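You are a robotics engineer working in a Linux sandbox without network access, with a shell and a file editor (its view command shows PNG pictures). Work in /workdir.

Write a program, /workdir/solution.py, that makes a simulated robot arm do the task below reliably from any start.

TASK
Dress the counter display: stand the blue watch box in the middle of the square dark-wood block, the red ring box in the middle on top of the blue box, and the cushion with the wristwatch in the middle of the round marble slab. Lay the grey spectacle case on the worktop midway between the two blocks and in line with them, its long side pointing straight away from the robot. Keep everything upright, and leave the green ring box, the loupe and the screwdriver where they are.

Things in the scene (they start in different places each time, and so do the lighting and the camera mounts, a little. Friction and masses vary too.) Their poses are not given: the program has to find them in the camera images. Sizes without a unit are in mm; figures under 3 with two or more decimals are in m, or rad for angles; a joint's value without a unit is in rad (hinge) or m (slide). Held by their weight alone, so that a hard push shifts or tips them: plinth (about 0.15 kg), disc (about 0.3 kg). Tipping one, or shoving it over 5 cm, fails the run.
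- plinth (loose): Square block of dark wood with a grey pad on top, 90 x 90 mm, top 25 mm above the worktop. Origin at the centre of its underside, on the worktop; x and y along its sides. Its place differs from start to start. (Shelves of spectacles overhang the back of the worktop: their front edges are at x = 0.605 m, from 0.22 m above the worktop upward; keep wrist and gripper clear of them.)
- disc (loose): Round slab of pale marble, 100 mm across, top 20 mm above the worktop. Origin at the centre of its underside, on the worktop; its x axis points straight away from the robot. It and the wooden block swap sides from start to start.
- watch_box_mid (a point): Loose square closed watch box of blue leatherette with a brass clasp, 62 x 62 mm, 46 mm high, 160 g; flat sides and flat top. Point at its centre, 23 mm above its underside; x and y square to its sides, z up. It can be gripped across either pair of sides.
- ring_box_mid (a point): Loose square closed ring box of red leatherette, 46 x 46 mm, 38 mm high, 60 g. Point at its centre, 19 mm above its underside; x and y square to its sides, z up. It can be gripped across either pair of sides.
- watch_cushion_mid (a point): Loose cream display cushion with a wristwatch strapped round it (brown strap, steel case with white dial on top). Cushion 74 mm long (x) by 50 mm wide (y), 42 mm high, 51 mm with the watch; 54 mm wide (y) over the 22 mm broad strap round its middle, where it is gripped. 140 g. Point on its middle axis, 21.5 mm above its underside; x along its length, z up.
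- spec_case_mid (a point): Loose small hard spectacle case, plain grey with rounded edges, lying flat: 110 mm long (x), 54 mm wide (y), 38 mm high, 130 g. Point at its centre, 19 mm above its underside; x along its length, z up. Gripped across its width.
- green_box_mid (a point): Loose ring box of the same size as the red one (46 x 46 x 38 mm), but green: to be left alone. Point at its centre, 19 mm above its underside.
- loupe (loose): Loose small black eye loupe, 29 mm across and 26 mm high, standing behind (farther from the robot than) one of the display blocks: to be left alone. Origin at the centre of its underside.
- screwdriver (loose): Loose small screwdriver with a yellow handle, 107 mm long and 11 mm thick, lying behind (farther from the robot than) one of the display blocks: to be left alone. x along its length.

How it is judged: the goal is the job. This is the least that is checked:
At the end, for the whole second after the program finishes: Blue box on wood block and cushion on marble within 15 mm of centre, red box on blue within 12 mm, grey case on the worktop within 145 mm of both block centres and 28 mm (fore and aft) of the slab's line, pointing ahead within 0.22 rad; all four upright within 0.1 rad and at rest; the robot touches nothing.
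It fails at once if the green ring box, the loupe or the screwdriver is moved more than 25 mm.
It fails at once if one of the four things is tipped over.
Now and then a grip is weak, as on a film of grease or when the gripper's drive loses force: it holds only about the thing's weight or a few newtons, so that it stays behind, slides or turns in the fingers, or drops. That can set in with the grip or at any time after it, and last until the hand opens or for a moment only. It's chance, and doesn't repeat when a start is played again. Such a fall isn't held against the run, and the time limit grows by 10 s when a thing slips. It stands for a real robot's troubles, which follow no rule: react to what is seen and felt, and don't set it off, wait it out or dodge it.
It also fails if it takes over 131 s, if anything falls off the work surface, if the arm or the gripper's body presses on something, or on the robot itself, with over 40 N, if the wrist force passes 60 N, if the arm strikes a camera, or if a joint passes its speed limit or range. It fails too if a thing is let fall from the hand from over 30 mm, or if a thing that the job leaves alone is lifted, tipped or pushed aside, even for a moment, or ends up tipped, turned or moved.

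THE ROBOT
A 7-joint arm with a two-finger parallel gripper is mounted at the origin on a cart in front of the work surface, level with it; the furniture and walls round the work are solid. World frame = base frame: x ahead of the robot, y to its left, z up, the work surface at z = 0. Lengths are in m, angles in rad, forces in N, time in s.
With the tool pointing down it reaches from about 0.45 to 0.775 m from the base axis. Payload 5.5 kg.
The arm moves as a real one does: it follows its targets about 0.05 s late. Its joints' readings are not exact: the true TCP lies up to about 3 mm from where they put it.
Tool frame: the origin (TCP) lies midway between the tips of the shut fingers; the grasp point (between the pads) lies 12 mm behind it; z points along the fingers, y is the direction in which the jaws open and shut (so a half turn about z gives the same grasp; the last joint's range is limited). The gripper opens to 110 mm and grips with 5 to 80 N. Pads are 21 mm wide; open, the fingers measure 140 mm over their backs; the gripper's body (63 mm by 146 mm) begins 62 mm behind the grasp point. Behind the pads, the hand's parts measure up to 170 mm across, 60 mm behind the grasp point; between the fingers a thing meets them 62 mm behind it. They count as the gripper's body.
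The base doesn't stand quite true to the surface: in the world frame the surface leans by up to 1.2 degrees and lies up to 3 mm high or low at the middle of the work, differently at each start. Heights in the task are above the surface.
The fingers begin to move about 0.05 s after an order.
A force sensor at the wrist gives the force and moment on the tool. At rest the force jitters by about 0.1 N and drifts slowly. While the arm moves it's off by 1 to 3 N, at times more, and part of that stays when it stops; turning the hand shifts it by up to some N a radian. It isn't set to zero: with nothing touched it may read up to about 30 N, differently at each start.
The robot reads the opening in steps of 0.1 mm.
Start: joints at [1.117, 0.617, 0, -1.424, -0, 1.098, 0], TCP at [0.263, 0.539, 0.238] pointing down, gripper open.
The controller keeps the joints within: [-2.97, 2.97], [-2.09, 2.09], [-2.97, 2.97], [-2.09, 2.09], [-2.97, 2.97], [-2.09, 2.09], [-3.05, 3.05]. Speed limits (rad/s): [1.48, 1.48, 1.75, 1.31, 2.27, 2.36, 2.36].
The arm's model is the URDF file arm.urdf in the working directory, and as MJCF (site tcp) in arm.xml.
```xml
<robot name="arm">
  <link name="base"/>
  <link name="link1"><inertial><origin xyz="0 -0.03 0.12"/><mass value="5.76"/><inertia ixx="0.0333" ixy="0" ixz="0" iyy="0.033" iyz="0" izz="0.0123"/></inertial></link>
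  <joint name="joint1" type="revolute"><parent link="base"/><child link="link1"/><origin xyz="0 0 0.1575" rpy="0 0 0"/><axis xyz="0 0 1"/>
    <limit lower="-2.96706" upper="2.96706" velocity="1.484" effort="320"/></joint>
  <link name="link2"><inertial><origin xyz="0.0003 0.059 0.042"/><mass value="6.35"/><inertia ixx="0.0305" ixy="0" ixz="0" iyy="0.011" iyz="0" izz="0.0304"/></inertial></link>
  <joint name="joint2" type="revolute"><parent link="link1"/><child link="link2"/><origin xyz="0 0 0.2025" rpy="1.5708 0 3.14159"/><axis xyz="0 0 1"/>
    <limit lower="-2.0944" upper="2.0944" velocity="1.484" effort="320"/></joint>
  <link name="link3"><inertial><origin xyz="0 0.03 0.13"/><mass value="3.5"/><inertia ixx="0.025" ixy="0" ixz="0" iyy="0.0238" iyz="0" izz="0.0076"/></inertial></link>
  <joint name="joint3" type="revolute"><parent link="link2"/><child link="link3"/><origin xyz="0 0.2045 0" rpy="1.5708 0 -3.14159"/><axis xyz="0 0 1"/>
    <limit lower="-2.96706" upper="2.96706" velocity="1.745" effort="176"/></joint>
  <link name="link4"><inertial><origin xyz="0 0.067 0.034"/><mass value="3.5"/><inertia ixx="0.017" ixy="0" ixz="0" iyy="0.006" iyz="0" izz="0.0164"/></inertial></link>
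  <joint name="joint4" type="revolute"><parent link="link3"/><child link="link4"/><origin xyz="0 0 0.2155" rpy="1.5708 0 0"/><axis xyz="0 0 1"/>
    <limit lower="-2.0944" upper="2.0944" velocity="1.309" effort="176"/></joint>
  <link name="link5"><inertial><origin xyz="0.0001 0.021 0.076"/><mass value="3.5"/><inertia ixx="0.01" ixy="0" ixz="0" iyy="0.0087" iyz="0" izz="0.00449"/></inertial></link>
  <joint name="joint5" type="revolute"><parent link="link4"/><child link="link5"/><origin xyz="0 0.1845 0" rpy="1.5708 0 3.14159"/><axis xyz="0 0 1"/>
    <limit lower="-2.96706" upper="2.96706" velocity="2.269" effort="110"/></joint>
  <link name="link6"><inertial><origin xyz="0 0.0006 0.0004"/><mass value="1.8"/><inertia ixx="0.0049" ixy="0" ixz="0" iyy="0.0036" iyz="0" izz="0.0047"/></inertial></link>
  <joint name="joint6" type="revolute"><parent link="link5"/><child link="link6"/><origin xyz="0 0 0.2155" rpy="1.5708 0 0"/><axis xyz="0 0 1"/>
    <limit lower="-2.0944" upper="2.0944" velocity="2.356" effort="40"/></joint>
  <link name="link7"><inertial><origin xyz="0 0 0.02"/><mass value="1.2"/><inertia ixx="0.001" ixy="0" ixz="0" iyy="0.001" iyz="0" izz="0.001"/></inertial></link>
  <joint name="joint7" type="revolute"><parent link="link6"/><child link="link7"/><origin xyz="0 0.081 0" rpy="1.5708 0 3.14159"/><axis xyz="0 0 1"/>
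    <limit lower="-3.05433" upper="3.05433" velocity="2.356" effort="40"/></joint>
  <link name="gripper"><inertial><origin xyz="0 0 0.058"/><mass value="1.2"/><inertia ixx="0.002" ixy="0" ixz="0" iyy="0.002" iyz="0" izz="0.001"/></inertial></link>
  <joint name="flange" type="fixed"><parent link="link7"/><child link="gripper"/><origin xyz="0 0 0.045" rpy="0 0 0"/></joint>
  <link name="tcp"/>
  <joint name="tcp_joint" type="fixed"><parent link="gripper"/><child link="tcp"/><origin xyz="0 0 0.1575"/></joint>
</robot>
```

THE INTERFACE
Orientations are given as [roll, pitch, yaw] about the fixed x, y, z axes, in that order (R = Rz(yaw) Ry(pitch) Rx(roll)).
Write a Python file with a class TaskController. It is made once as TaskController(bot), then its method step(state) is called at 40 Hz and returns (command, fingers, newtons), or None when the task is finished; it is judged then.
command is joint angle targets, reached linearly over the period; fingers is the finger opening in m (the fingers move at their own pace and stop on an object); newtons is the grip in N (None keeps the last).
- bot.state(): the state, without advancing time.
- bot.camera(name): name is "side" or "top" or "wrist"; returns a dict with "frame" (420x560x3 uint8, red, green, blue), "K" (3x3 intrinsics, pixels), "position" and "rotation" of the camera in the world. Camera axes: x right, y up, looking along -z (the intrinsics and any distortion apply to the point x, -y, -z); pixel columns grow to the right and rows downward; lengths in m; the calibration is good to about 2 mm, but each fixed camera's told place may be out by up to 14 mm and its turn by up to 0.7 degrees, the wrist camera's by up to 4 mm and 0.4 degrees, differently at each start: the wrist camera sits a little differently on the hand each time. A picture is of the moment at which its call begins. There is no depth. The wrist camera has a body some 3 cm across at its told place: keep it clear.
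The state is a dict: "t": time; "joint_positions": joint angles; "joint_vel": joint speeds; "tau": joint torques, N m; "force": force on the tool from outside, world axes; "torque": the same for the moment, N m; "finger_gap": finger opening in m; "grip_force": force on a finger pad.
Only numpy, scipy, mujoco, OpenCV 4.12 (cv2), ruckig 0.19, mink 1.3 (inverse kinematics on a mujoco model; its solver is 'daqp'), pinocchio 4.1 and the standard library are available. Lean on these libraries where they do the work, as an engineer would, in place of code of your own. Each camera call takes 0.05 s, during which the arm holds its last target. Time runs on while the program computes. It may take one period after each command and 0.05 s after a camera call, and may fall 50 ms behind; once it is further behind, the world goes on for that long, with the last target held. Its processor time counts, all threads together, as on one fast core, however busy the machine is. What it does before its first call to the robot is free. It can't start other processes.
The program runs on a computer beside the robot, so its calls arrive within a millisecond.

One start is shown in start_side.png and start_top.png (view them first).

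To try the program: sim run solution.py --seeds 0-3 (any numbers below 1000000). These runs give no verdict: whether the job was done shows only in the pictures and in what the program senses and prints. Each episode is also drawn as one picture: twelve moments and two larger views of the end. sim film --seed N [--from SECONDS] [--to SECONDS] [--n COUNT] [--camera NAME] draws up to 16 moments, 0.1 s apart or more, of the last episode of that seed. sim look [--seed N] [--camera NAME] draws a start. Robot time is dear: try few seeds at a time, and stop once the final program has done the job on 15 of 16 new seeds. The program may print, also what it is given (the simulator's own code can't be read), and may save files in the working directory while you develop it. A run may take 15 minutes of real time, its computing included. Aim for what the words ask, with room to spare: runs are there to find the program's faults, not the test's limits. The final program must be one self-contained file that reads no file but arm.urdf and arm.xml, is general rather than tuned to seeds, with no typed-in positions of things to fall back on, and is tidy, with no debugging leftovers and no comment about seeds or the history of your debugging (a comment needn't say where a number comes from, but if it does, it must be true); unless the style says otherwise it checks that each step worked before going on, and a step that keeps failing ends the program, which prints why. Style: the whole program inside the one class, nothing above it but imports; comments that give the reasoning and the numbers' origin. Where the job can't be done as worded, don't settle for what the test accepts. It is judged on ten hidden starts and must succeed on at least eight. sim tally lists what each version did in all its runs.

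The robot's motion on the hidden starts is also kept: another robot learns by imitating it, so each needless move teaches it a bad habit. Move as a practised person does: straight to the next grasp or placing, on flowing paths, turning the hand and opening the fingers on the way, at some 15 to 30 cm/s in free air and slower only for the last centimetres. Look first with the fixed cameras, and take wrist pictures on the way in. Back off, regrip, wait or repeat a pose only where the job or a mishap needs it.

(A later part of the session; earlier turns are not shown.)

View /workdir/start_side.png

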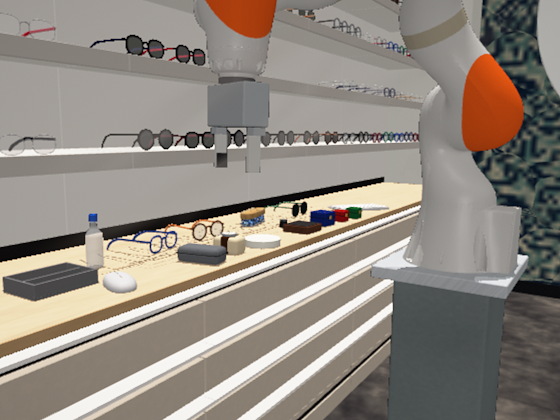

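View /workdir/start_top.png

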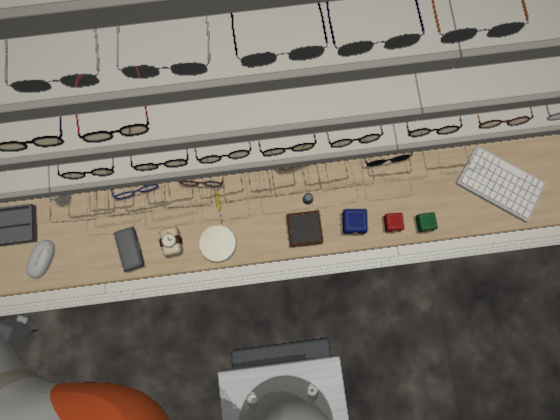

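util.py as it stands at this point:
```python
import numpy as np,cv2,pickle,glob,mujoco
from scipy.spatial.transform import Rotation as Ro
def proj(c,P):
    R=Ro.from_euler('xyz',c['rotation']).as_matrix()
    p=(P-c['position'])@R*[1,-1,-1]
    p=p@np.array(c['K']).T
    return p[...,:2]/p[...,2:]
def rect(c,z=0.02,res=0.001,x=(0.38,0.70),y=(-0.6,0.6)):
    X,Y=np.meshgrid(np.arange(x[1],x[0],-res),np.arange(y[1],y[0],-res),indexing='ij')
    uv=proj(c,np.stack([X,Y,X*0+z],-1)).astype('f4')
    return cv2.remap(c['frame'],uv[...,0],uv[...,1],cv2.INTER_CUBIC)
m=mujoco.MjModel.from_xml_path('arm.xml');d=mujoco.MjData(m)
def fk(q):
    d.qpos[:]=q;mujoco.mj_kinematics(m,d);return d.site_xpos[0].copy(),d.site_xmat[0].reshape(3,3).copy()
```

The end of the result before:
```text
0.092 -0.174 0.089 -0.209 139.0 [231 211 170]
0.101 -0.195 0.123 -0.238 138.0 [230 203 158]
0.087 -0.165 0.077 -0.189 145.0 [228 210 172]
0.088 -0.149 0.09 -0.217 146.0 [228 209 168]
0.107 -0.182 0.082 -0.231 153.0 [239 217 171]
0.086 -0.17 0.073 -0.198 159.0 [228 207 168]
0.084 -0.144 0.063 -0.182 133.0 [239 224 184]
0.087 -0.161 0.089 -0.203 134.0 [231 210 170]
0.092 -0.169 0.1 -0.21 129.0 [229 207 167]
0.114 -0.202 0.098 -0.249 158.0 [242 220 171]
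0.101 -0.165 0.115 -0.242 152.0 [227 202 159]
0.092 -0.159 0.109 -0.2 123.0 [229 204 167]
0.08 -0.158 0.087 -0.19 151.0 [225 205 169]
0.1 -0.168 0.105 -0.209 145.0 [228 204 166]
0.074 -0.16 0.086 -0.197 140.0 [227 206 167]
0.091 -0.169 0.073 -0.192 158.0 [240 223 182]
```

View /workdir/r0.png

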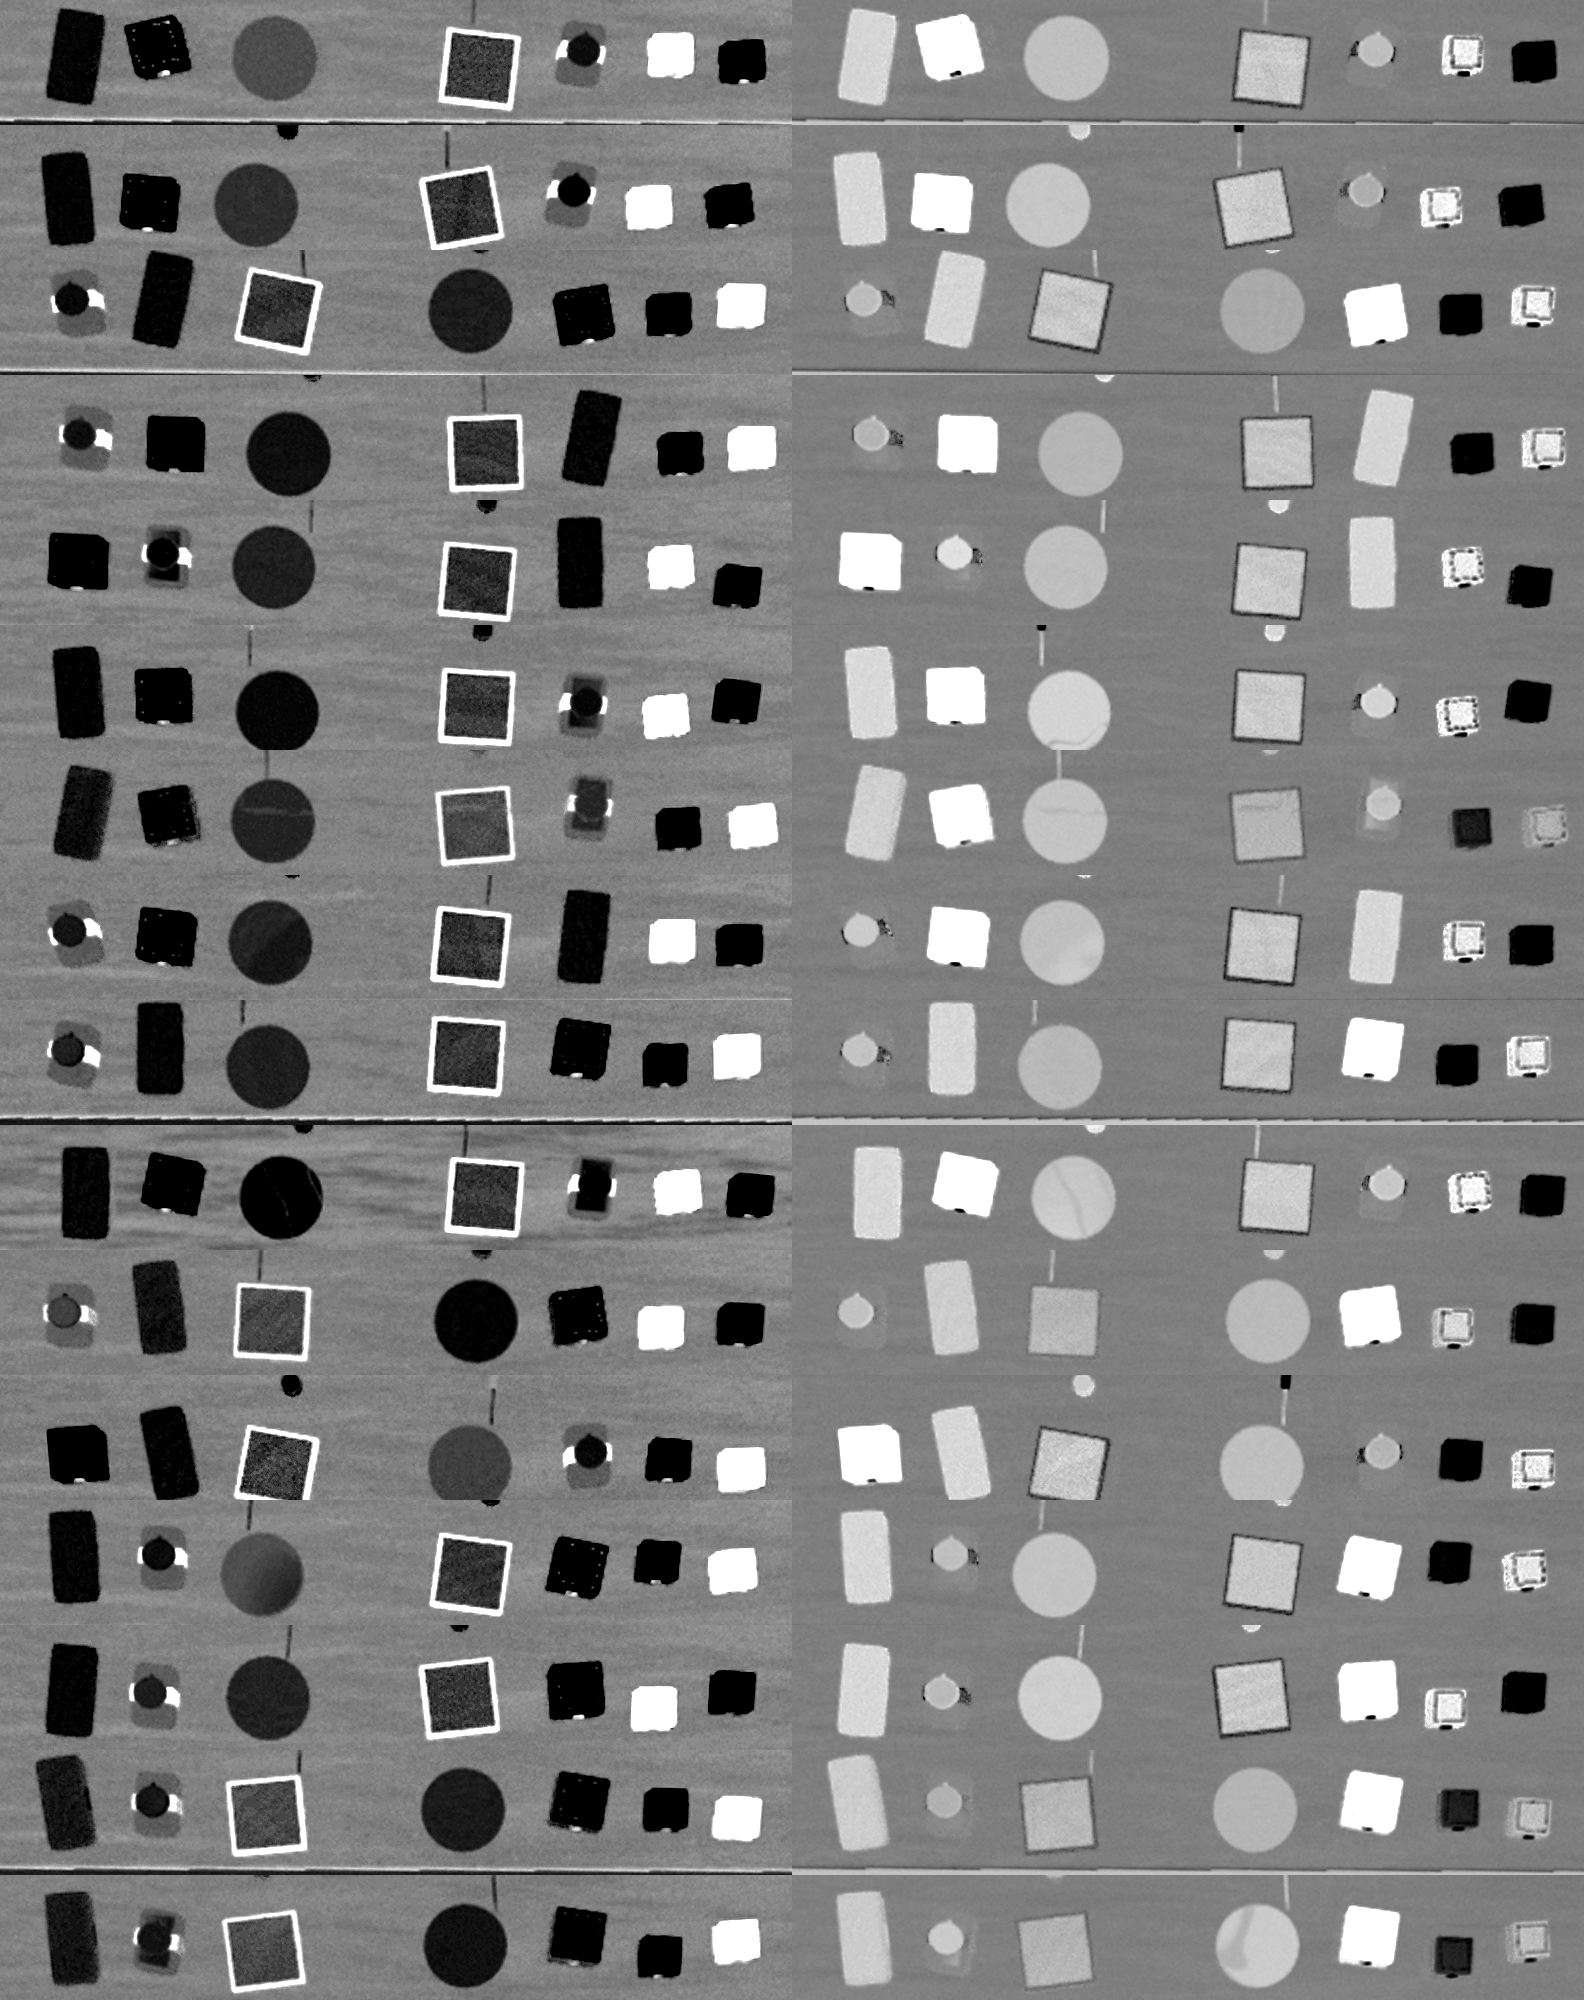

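```bash
cd /workdir; cat > solution.py <<'E'
import itertools
from types import SimpleNamespace

import cv2
import mink
import mujoco
import numpy as np
import ruckig
from scipy.spatial.transform import Rotation


class TaskController:
    """Dresses the counter display.

    The top camera finds every thing; wrist pictures taken on the way refine them. One Kalman
    filter holds the things' places together with the lean of the worktop and the errors of both
    cameras, so a close look at one thing improves all the others. The job itself is a generator
    that yields one hand pose per control period.

    A thing's pose is (x, y, z of its underside, yaw). A hand pose is (x, y, z of the TCP, yaw,
    lean); at yaw 0 the jaws shut along y and the wrist camera is on the side away from the robot.
    """

    class Stop(Exception):
        """The job can't go on; the message says why."""

    DT = 0.025                      # control period, 40 Hz
    # Leaning the hand about its jaw axis costs the grip nothing, and draws the wrist camera
    # (138 mm up the hand) 14 mm back from the shelves.
    LEAN = 0.1
    # The shelves begin at x = 0.605; camera and wrist stand out up to about 80 mm beyond the TCP.
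    X_MAX = 0.522
    YAW_MAX = 2.0                   # with joint 1 within 0.9 this keeps joint 7 inside its 3.05
    FINGER = (0.024, 0.015)         # width (21 mm pad and a margin), thickness ((140 - 110) / 2)
    TIP_HEIGHT = 0.010              # fingertips above a thing's underside: grasp point at its middle
    LOOK_HEIGHT = 0.055             # fingertips above a thing's top for a picture of all of it
    GRIP = 25.0                     # N: 15 times the heaviest thing's weight
    TOUCH = 5.0                     # N: above the force sensor's 1 to 3 N error in motion
    CREEP = 0.025                   # m/s for the last millimetres of setting down
    IN_PLACE = 0.007                # about half the 12 to 15 mm allowed
    TRIES = 5
    # Filter state: worktop (height, slope in x, slope in y), each camera's shift and turn in
    # its own axes, then (x, y, yaw) of each thing.
    CAMERA = {"top": slice(3, 9), "wrist": slice(9, 15)}

    # ---------------------------------------------------------------- set-up

    def __init__(self, bot):
        self.bot = bot
        cv2.setNumThreads(1)
        self.arm = mink.Configuration(mujoco.MjModel.from_xml_path("arm.xml"))
        self.reach_task = mink.FrameTask("tcp", "site", position_cost=1.0, orientation_cost=0.5)
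        # The spare joint is spent on keeping the elbow upright (joint 3 at zero).
        self.elbow_task = mink.PostureTask(self.arm.model, cost=[0, 0, 0.05, 0, 0, 0, 0])
        self.elbow_task.set_target(np.zeros(7))

        # Overall sizes are the task's; rounding radii and the sizes of the wooden block's pad,
        # the watch and the finger pads were measured in wrist pictures.
        solid = self.rounded_box
        strap = [solid((0.022, 0.012, 0.014), 0.001, (0, side * 0.021, 0.030)) for side in (-1, 1)]
        self.things = {}
        self.add("plinth", (0.090, 0.090, 0.025), np.pi / 2,
                 [("brown", solid((0.090, 0.090, 0.024), 0.002)),
                  ("grey", solid((0.078, 0.078, 0.001), 0, (0, 0, 0.024)))])
        self.add("disc", (0.100, 0.100, 0.020), None, [("grey", self.cylinder(0.100, 0, 0.020))])
        self.add("blue", (0.062, 0.062, 0.046), np.pi / 2, [("blue", solid((0.062, 0.062, 0.046), 0.005))])
        for colour in ("red", "green"):
            self.add(colour, (0.046, 0.046, 0.038), np.pi / 2, [(colour, solid((0.046, 0.046, 0.038), 0.005))])
        self.add("case", (0.110, 0.054, 0.038), np.pi, [("grey", solid((0.110, 0.054, 0.038), 0.010))])
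        # Cream hardly differs from the worktop, so the cushion is known by its watch and strap.
        self.add("cushion", (0.074, 0.054, 0.051), np.pi,
                 [("brown", strap[0]), ("brown", strap[1]), ("steel", self.cylinder(0.036, 0.044, 0.051))])
        self.pad = [("black", solid((0.021, 0.004, 0.036), 0))]

        # Standard deviations are a little over half the task's bounds on each error.
        spread = [0.003, 0.012, 0.012] + [0.008] * 3 + [0.007] * 3 + [0.0025] * 3 + [0.004] * 3
        self.mean = np.zeros(15 + 3 * len(self.things))
        self.cov = np.diag(np.r_[spread, np.ones(3 * len(self.things))] ** 2)

        self.held = None            # the thing in the hand, and its pose relative to the hand
        self.in_hand = None
        self.opening = 0.110
        self.forces = []
        self.last_picture = -1.0
        self.script = self.run()

    def add(self, name, size, symmetry, parts):
        """`symmetry` is the turn that leaves the thing looking the same (None: any turn);
        `parts` are coloured convex solids; `base` is the height it stands at above the worktop."""
        first = 15 + 3 * len(self.things)
        self.things[name] = SimpleNamespace(
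            name=name, size=np.array(size), symmetry=symmetry, parts=parts, base=0.0,
            body=self.rounded_box(size, 0.004) if symmetry else parts[0][1],
            slot=slice(first, first + 3), tries=0)

    @staticmethod
    def rounded_box(size, radius, at=(0, 0, 0)):
        """Points whose hull is a box with rounded edges, the middle of its underside at `at`."""
        corners = np.array(list(itertools.product((-1, 1), repeat=3)))
        ways = np.array([w for w in itertools.product((0, 1, 2), repeat=3) if max(w) == 2], float)
        ways /= np.linalg.norm(ways, axis=1, keepdims=True)
        points = corners[:, None] * (np.array(size) / 2 - radius + radius * ways)
        return points.reshape(-1, 3) + at + [0, 0, size[2] / 2]

    @staticmethod
    def cylinder(diameter, bottom, top):
        angles = np.linspace(0, 2 * np.pi, 48, endpoint=False)
        return np.array([[diameter / 2 * np.cos(a), diameter / 2 * np.sin(a), z]
                         for a in angles for z in (bottom, top)])

    # ---------------------------------------------------------------- control period

    def step(self, state):
        self.state = state
        self.forces.append(state["force"][2])
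        try:
            self.hand, self.speed, self.accel = next(self.script)
        except StopIteration:
            return None
        except self.Stop as why:
            print("Stopped:", why)
            return None
        self.reach_task.set_target(mink.SE3.from_rotation_and_translation(
            mink.SO3.from_z_radians(self.hand[3]) @ mink.SO3.from_y_radians(np.pi - self.hand[4]),
            self.hand[:3]))
        for _ in range(2):
            change = mink.solve_ik(self.arm, [self.reach_task, self.elbow_task], 1.0, "daqp", 1e-8)
            self.arm.integrate_inplace(change, 1.0)
        return self.arm.q.copy(), self.opening, self.GRIP

    def measured_hand(self, joints):
        """Hand pose and tool axes from joint readings; they trail the orders by about 0.05 s."""
        data = mujoco.MjData(self.arm.model)
        data.qpos[:] = joints
        mujoco.mj_kinematics(self.arm.model, data)
        axes = data.site("tcp").xmat.reshape(3, 3).copy()
        yaw = np.arctan2(-axes[0, 1], axes[1, 1])
        return np.r_[data.site("tcp").xpos, yaw, np.arcsin(axes[2, 0] * -1)], axes

    # ---------------------------------------------------------------- what is where

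    def worktop(self, xy):
        return self.mean[0] + self.mean[1] * (xy[..., 0] - 0.5) + self.mean[2] * xy[..., 1]

    def pose(self, thing):
        x, y, yaw = self.mean[thing.slot]
        return np.array([x, y, self.worktop(np.array([x, y])) + thing.base, yaw])

    def top(self, thing):
        return self.pose(thing)[2] + thing.size[2]

    def doubt(self, thing):
        """Standard deviation of the thing's place on the worktop."""
        return np.sqrt(np.diag(self.cov)[thing.slot][:2].max())

    def assume(self, thing, pose, doubt):
        """Forgets what was known of a thing's place: it's now within about `doubt` of `pose`."""
        self.mean[thing.slot] = pose[[0, 1, 3]]
        self.cov[thing.slot, :] = self.cov[:, thing.slot] = 0
        self.cov[thing.slot, thing.slot] = np.diag([doubt, doubt, 20 * doubt]) ** 2

    def learn(self, view, thing, pose, seen):
        """Kalman update from a fit `seen` of something believed at `pose` (thing None: the hand)."""
        slopes = np.zeros((4, len(self.mean)))
        centre, axes = self.camera_pose(view)
        arm = pose[:3] - centre
        first = self.CAMERA[view.name].start
        slopes[:3, first:first + 3] = -axes
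        slopes[:3, first + 3:first + 6] = np.cross(arm, axes.T).T
        slopes[3, first + 3:first + 6] = -axes[2]
        # The readings put the TCP up to 3 mm off, a little differently in each posture.
        noise = seen.cov + np.diag([0.0006, 0.0006, 0.001, 0.005]) ** 2
        if thing is None:
            noise = seen.cov + np.diag([0.0003, 0.0003, 0.0005, 0.05]) ** 2
        else:
            slopes[[0, 1, 3], thing.slot] = np.eye(3)
            slopes[2, :3] = 1, pose[0] - 0.5, pose[1]
        gain = np.linalg.solve(slopes @ self.cov @ slopes.T + noise, slopes @ self.cov).T
        self.mean += gain @ (seen.pose - pose)
        self.cov -= gain @ slopes @ self.cov
        self.cov = (self.cov + self.cov.T) / 2

    @staticmethod
    def placed(points, pose):
        c, s = np.cos(pose[3]), np.sin(pose[3])
        return points @ np.array([[c, s, 0], [-s, c, 0], [0, 0, 1]]) + pose[:3]

    @staticmethod
    def wrap(angle, period):
        return (angle + period / 2) % period - period / 2

    # ---------------------------------------------------------------- pictures

    def picture(self, name):
        """Takes a picture and sorts its pixels by colour. Ratios of the channels are used because
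        shadows leave them alone, and pale colours are told from the worktop's in the same picture."""
        state = self.bot.state()
        shot = self.bot.camera(name)
        self.last_picture = state["t"]
        view = SimpleNamespace(
            name=name, K=np.array(shot["K"]), centre=np.array(shot["position"]),
            axes=Rotation.from_euler("xyz", shot["rotation"]).as_matrix() * [1, -1, -1],
            frame=shot["frame"].astype(np.float32), gap=state["finger_gap"])
        view.hand, view.tool = self.measured_hand(state["joint_positions"])
        red, green, blue = cv2.split(cv2.log(view.frame + 3))
        r, b = red - green, blue - green
        some_r, some_b = r[::6, ::6], b[::6, ::6]
        wood = (some_r > 0.03) & (some_r < 0.2) & (some_b > -0.35) & (some_b < -0.12)
        wood_r, wood_b = (np.median(some_r[wood]), np.median(some_b[wood])) if wood.any() else (0.1, -0.2)
        plain = (np.abs(r) < 0.25) & (np.abs(b) < 0.3)
        is_red = (r > 0.5) & (r + 2 * b > 0.55)
        view.colours = {
            "blue": (b > 0.35) & (r < 0.1), "red": is_red, "green": (r < -0.35) & (b < 0.05),
            "brown": (r > wood_r + 0.12) & ~is_red,
            "grey": plain & (b - r > wood_b - wood_r + 0.11),
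            "steel": plain & (b > wood_b + 0.1), "black": green < np.log(38)}
        view.clear = np.ones(r.shape, np.uint8)
        return view

    def camera_pose(self, view):
        """The told pose, put right by the filter's estimate of its error."""
        error = self.mean[self.CAMERA[view.name]]
        return view.centre + view.axes @ error[:3], view.axes @ cv2.Rodrigues(error[3:])[0]

    def project(self, view, points):
        centre, axes = self.camera_pose(view)
        local = (points - centre) @ axes
        return (local @ view.K.T)[..., :2] / np.maximum(local[..., 2:], 0.01)

    def hide(self, view, points, margin=4):
        """Marks the pixels that a convex solid covers as telling nothing of what's behind."""
        hull = cv2.convexHull(np.round(self.project(view, points)).astype(np.int32))
        cv2.fillConvexPoly(view.clear, hull, 0)
        cv2.polylines(view.clear, [hull], True, 0, 2 * margin)

    def hide_hand(self, view):
        width, thickness = self.FINGER
        for side in (-1, 1):
            finger = self.rounded_box((width, thickness, 0.075), 0, (0, side * (view.gap + thickness) / 2, -0.075))
            self.hide(view, finger @ view.tool.T + view.hand[:3])
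        body = self.rounded_box((0.063, 0.170, 0.010), 0, (0, 0, -0.082))
        self.hide(view, body @ view.tool.T + view.hand[:3])

    @staticmethod
    def sample(image, pixels):
        pixels = pixels.astype(np.float32)
        if image.dtype == np.float32:
            return cv2.remap(image, pixels, None, cv2.INTER_LINEAR)
        return cv2.remap(image.view(np.uint8), pixels, None, cv2.INTER_NEAREST).astype(np.float32)

    def search(self, view, thing, low, high, yaws, base=None):
        """Best match of the thing's plan, over the worktop from `low` to `high`: (score, pose)."""
        cell, rim = 0.002, 0.012
        half = int((np.hypot(*thing.size[:2]) / 2 + rim) / cell)
        xs, ys = (np.arange(a - half * cell, b + (half + 1) * cell, cell) for a, b in zip(low, high))
        grid = np.stack(np.meshgrid(xs, ys), axis=-1)
        base = thing.base if base is None else base
        level = base + thing.parts[-1][1][:, 2].mean()
        pixels = self.project(view, np.dstack([grid, self.worktop(grid) + level]))
        clear = self.sample(view.clear, pixels)
        maps = {colour: self.sample(view.colours[colour], pixels) * clear for colour, _ in thing.parts}
        best = (-1.0, None)
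        for yaw in yaws:
            plan = np.zeros((2 * half + 1,) * 2, np.uint8)
            for colour, points in thing.parts:
                corners = self.placed(points, np.array([0, 0, 0, yaw]))[:, :2] / cell + half
                hull = cv2.convexHull(np.round(corners * 16).astype(np.int32))
                cv2.fillConvexPoly(plan, hull, list(maps).index(colour) + 1, shift=4)
            score = 0
            for label, colour_map in enumerate(maps.values(), 1):
                # A colour counts for the match where it belongs, and against it just outside.
                own = (plan == label).astype(np.float32)
                around = cv2.dilate(own, np.ones((9, 9))) - cv2.dilate(own, np.ones((3, 3)))
                weights = (own / own.sum() - around / around.sum()) / len(maps)
                score = score + cv2.matchTemplate(colour_map, weights, cv2.TM_CCORR)
            _, peak, _, (i, j) = cv2.minMaxLoc(score)
            if peak > best[0]:
                xy = grid[j + half, i + half]
                best = (peak, np.r_[xy, self.worktop(xy) + base, yaw])
        return best

    def outline(self, view, points):
        """Evenly spread points of a convex solid's outline, their pixels and outward normals."""
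        pixels = self.project(view, points)
        hull = cv2.convexHull(pixels.astype(np.float32), returnPoints=False)[:, 0]
        hull = np.r_[hull, hull[0]]
        sides = np.diff(pixels[hull], axis=0)
        lengths = np.linalg.norm(sides, axis=1) + 1e-9
        ends = np.cumsum(lengths)
        along = np.linspace(0, ends[-1], int(np.clip(ends[-1] / 3, 12, 90)), endpoint=False)
        side = np.searchsorted(ends, along)
        share = (1 - (ends[side] - along) / lengths[side])[:, None]
        spots = points[hull[side]] * (1 - share) + points[hull[side + 1]] * share
        normals = sides[side][:, ::-1] * [1, -1] / lengths[side, None]
        return spots, self.project(view, spots), normals

    def edges(self, view, colour, points, pose, reach):
        """Looks up to `reach` pixels across one part's outline for the edge where its colour ends.
        Gives, per spot: in view?, edge found?, its distance, and that distance's slope with the pose."""
        spots, pixels, normals = self.outline(view, self.placed(points, pose))
        steps = np.arange(-reach - 2, reach + 3)
        lines = pixels[:, None] + normals[:, None] * steps[:, None]
        inside, clear = self.sample(view.colours[colour], lines), self.sample(view.clear, lines)
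        shade = self.sample(view.frame, lines)
        contrast = np.abs(shade[:, 2:] - shade[:, :-2]).sum(axis=2)
        score = contrast[:, 1:-1] * inside[:, :-4] * (1 - inside[:, 4:]) * clear[:, :-4] * clear[:, 4:]
        peak = np.argmax(score * np.exp(-(steps[2:-2] / reach) ** 2), axis=1)
        rows = np.arange(len(peak))
        before, at, after = (contrast[rows, peak + k] for k in range(3))
        fraction = np.clip((after - before) / np.maximum(2 * (2 * at - before - after), 1e-3), -1, 1)
        moves = [self.project(view, spots + 1e-4 * way) - pixels for way in np.eye(3)]
        slopes = np.stack([(move * normals).sum(axis=1) / 1e-4 for move in moves], axis=1)
        turn = np.cross(spots - pose[:3], slopes)[:, 2]
        in_view = clear[:, reach] * clear[:, reach + 4] > 0
        return in_view, score[rows, peak] > 0, peak - reach + fraction, np.c_[slopes, turn]

    def fit(self, view, parts, start, slack, height_slack=0.004):
        """Fits a thing's outlines to the picture, from a pose good to about `slack`. Gives the pose,
        its covariance, the share of the outline in view, and the share of that which matched."""
        pose = start.copy()
        scale = view.K[0, 0] / np.linalg.norm(start[:3] - view.centre)
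        prior = np.diag(np.array([slack, slack, height_slack, 20 * slack, 0.4]) ** -2.0)
        for reach in (slack, slack / 2, slack / 4, 0):
            reach = int(3 + reach * scale)
            in_view, found, offsets, slopes = map(np.concatenate, zip(*(
                self.edges(view, colour, points, pose, reach) for colour, points in parts)))
            if found.sum() < 8:
                return SimpleNamespace(pose=start, cov=np.eye(4), in_view=in_view.mean(), matched=0.0)
            # A fifth unknown lets all edges lie a fraction of a pixel too far out or in. Neighbouring
            # spots share their errors, so each counts as good to a whole pixel only.
            offsets, slopes = offsets[found], np.c_[slopes[found], np.ones(found.sum())]
            change = np.zeros(5)
            for width in (reach, reach / 2, reach / 4):
                weighted = slopes.T / (1 + ((offsets - slopes @ change) / width) ** 2)
                change = np.linalg.solve(weighted @ slopes + prior,
                                         weighted @ offsets - prior @ np.r_[pose - start, 0])
            pose += change[:4]
        # The filter wants what the picture alone says, so the start's pull is taken out again.
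        own = weighted @ slopes + np.diag([1, 1, 1, 0.01, prior[4, 4]])
        cov = np.linalg.inv(own)
        free = pose + (cov @ prior[:, :4] @ (pose - start))[:4]
        matched = (np.abs(offsets - slopes @ change) < 1.5).sum() / max(in_view.sum(), found.sum())
        return SimpleNamespace(pose=free, steady=pose, cov=cov[:4, :4], in_view=in_view.mean(), matched=matched)

    def survey(self):
        """The first look: all things from the top camera, and the wrist camera's seat on the hand
        from where it sees the two black finger pads."""
        view = self.picture("top")
        for thing in self.things.values():
            # The strip of worktop that the hand can reach in front of the shelves, widened
            # by the 30 mm that this camera may be out.
            yaws = np.arange(0, thing.symmetry, np.pi / 12) if thing.symmetry else [0.0]
            score, pose = self.search(view, thing, (0.42, -0.52), (self.X_MAX + 0.03, 0.52), yaws)
            pose[3] = self.wrap(pose[3], thing.symmetry or np.pi)
            seen = self.fit(view, thing.parts, pose, 0.008)
            if score < 0.3 or seen.matched < 0.3:
                raise self.Stop(f"the top camera doesn't show the {thing.name}")
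            self.assume(thing, pose, 0.1)
            self.learn(view, thing, self.pose(thing), seen)
        view = self.picture("wrist")
        for side in (-1, 1):
            pose = np.r_[view.hand[:3] + side * (view.gap / 2 + 0.002) * view.tool[:, 1], view.hand[3]]
            seen = self.fit(view, self.pad, pose, 0.005)
            if seen.matched > 0.4:
                self.learn(view, None, pose, seen)

    def look(self):
        """Takes a wrist picture and refines everything in it, nearest first as they hide each other.
        Gives the names of the things it could make out."""
        view = self.picture("wrist")
        self.hide_hand(view)
        made_out = set()
        if self.held:
            self.check_hold(view)
        standing = [thing for thing in self.things.values() if thing is not self.held]
        for thing in sorted(standing, key=lambda t: np.linalg.norm(
                self.pose(t)[:3] + [0, 0, t.size[2]] - view.centre)):
            pose = start = self.pose(thing)
            rim = self.outline(view, self.placed(thing.body, pose))[1]
            in_view = self.sample(view.clear, rim[None]).mean()
            slack = 3 * self.doubt(thing) + 0.003
            # Part of an outline is enough only when the thing's place is already well known.
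            if in_view > (0.7 if slack > 0.015 else 0.3):
                if slack > 0.015:
                    start = self.search(view, thing, pose[:2] - slack, pose[:2] + slack, [pose[3]])[1]
                seen = self.fit(view, thing.parts, start, min(slack, 0.012), 0.008)
                if seen.matched > 0.5:
                    self.learn(view, thing, pose, seen)
                    made_out.add(thing.name)
            if in_view > 0:
                self.hide(view, self.placed(thing.body, self.pose(thing)), 2)
        return made_out
E
cat > off.py <<'E'
from util import *
import importlib,solution,time
np.set_printoptions(precision=4,suppress=True,linewidth=170)
class Bot:
    def state(s): return s.st
    def camera(s,n): return s.pics[n]
def mk():
    solution.TaskController.run=getattr(solution.TaskController,'run',lambda s:None)
    b=Bot(); c=solution.TaskController(b); c.fits=[]; c.sc=[]
    f=c.fit; se=c.search
    def fit(view,parts,*a,**k):
        r=f(view,parts,*a,**k); r.name=next((t.name for t in c.things.values() if t.parts is parts),'pad'); r.start=a[0].copy(); r.view=view
        r.px=[c.outline(view,c.placed(p,getattr(r,'steady',r.pose)))[1] for _,p in parts]; c.fits.append(r); return r
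    def search(*a,**k):
        r=se(*a,**k); c.sc.append(r[0]); return r
    c.fit=fit; c.search=search
    return b,c
def draw(fits,frame,s=2):
    im=cv2.resize(frame,None,fx=s,fy=s,interpolation=cv2.INTER_LINEAR)
    for r in fits:
        for px in r.px:
            for p in px: cv2.circle(im,tuple(np.round((p+.5)*s-.5).astype(int).tolist()),1,(0,255,0) if r.matched>.5 else (255,0,255),-1)
    return im[...,::-1]
E
cat > t1.py <<'E'
from off import *
D=[pickle.load(open(f,'rb')) for f in sorted(glob.glob('d/p_*'))]
ims=[];W=[]
for x in D:
    b,c=mk(); b.st=x['st']; b.pics=x; t=time.process_time(); c.survey(); t=time.process_time()-t
    print(round(t,2),np.round(c.sc,2),np.round([f.matched for f in c.fits],2),c.mean[9:12]*1e3)
    ims.append(draw(c.fits[-2:],x['wrist']['frame'])[520:780]); W.append(c.mean[9:15])
print(np.mean(W,0)*1e3,np.std(W,0)*1e3)
cv2.imwrite('r0.png',np.vstack(ims[:5]))
E
python t1.py
```

View /workdir/r0.png

```text
0.12 [0.66 0.98 0.89 0.91 0.88 0.88 0.72] [0.77 1.   0.94 0.96 0.91 1.   0.84 0.61 0.6 ] [ 1.0572 -2.7849 -2.3042]
0.12 [0.68 0.97 0.88 0.93 0.88 0.92 0.4 ] [0.87 0.95 0.97 1.   1.   0.95 0.63 0.22 0.61] [  7.181   -2.0268 -13.8691]
0.11 [0.76 0.97 0.91 0.89 0.93 0.94 0.66] [0.83 1.   0.97 1.   1.   0.95 0.71 0.59 0.61] [ 0.5685 -1.627  -5.0228]
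0.11 [0.78 0.98 0.96 0.91 0.92 0.95 0.64] [0.84 1.   1.   1.   1.   1.   0.68 0.61 0.59] [ 1.6996  0.3673 -3.8   ]
0.11 [0.67 0.96 0.91 0.87 0.92 0.97 0.68] [0.79 1.   1.   1.   0.96 1.   0.76 0.59 0.6 ] [ 0.7349  3.6609 -5.9947]
0.11 [0.7  0.97 0.95 0.83 0.92 0.92 0.74] [0.79 1.   1.   1.   0.96 0.98 0.79 0.36 0.58] [ 1.0625  1.3938 -1.9529]
0.11 [0.61 0.97 0.83 0.6  0.53 0.95 0.6 ] [0.78 1.   0.87 0.61 0.7  1.   0.66 0.61 0.63] [ 0.7657 -0.248  -2.9757]
0.1 [0.68 0.98 0.87 0.86 0.96 0.9  0.71] [0.82 1.   0.97 1.   1.   1.   0.72 0.61 0.63] [ 2.6407  0.2511 -4.3575]
0.1 [0.74 0.97 0.87 0.94 0.92 0.98 0.64] [0.83 1.   0.97 1.   0.96 1.   0.71 0.26 0.6 ] [ 0.4279 -0.5536 -1.0725]
0.1 [0.71 0.98 0.92 0.88 0.94 0.98 0.73] [0.84 1.   1.   1.   1.   1.   0.84 0.58 0.6 ] [ 3.0193 -0.5477 -4.8758]
0.1 [0.66 0.97 0.82 0.79 0.92 0.88 0.61] [0.85 1.   1.   1.   1.   1.   0.63 0.61 0.59] [ 3.9203 -1.8036 -3.4592]
0.11 [0.7  0.96 0.87 0.91 0.95 0.95 0.7 ] [0.89 0.98 0.97 1.   0.96 1.   0.76 0.57 0.58] [ 0.4738 -2.7638 -3.0005]
0.12 [0.64 0.96 0.92 0.83 0.92 0.94 0.7 ] [0.82 1.   0.97 0.96 0.96 1.   0.74 0.58 0.58] [ 2.086   1.1325 -2.6489]
0.11 [0.66 0.96 0.94 0.95 0.93 0.93 0.67] [0.83 0.98 0.97 1.   1.   1.   0.74 0.   0.63] [  4.0573  -2.5291 -14.7505]
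0.11 [0.68 0.97 0.74 0.62 0.67 0.93 0.42] [0.86 1.   0.97 0.88 0.96 1.   0.66 0.38 0.57] [ 0.2315 -0.8671 -1.0591]
0.11 [0.59 0.97 0.68 0.56 0.56 0.88 0.59] [0.9  1.   0.88 0.62 0.75 1.   0.71 0.31 0.61] [  8.7384  -0.7715 -12.9694]
[ 2.4165 -0.6073 -5.257  -0.3014 -2.2689 -4.0958] [2.4214 1.6722 4.3485 0.703  3.1828 4.4672]
```

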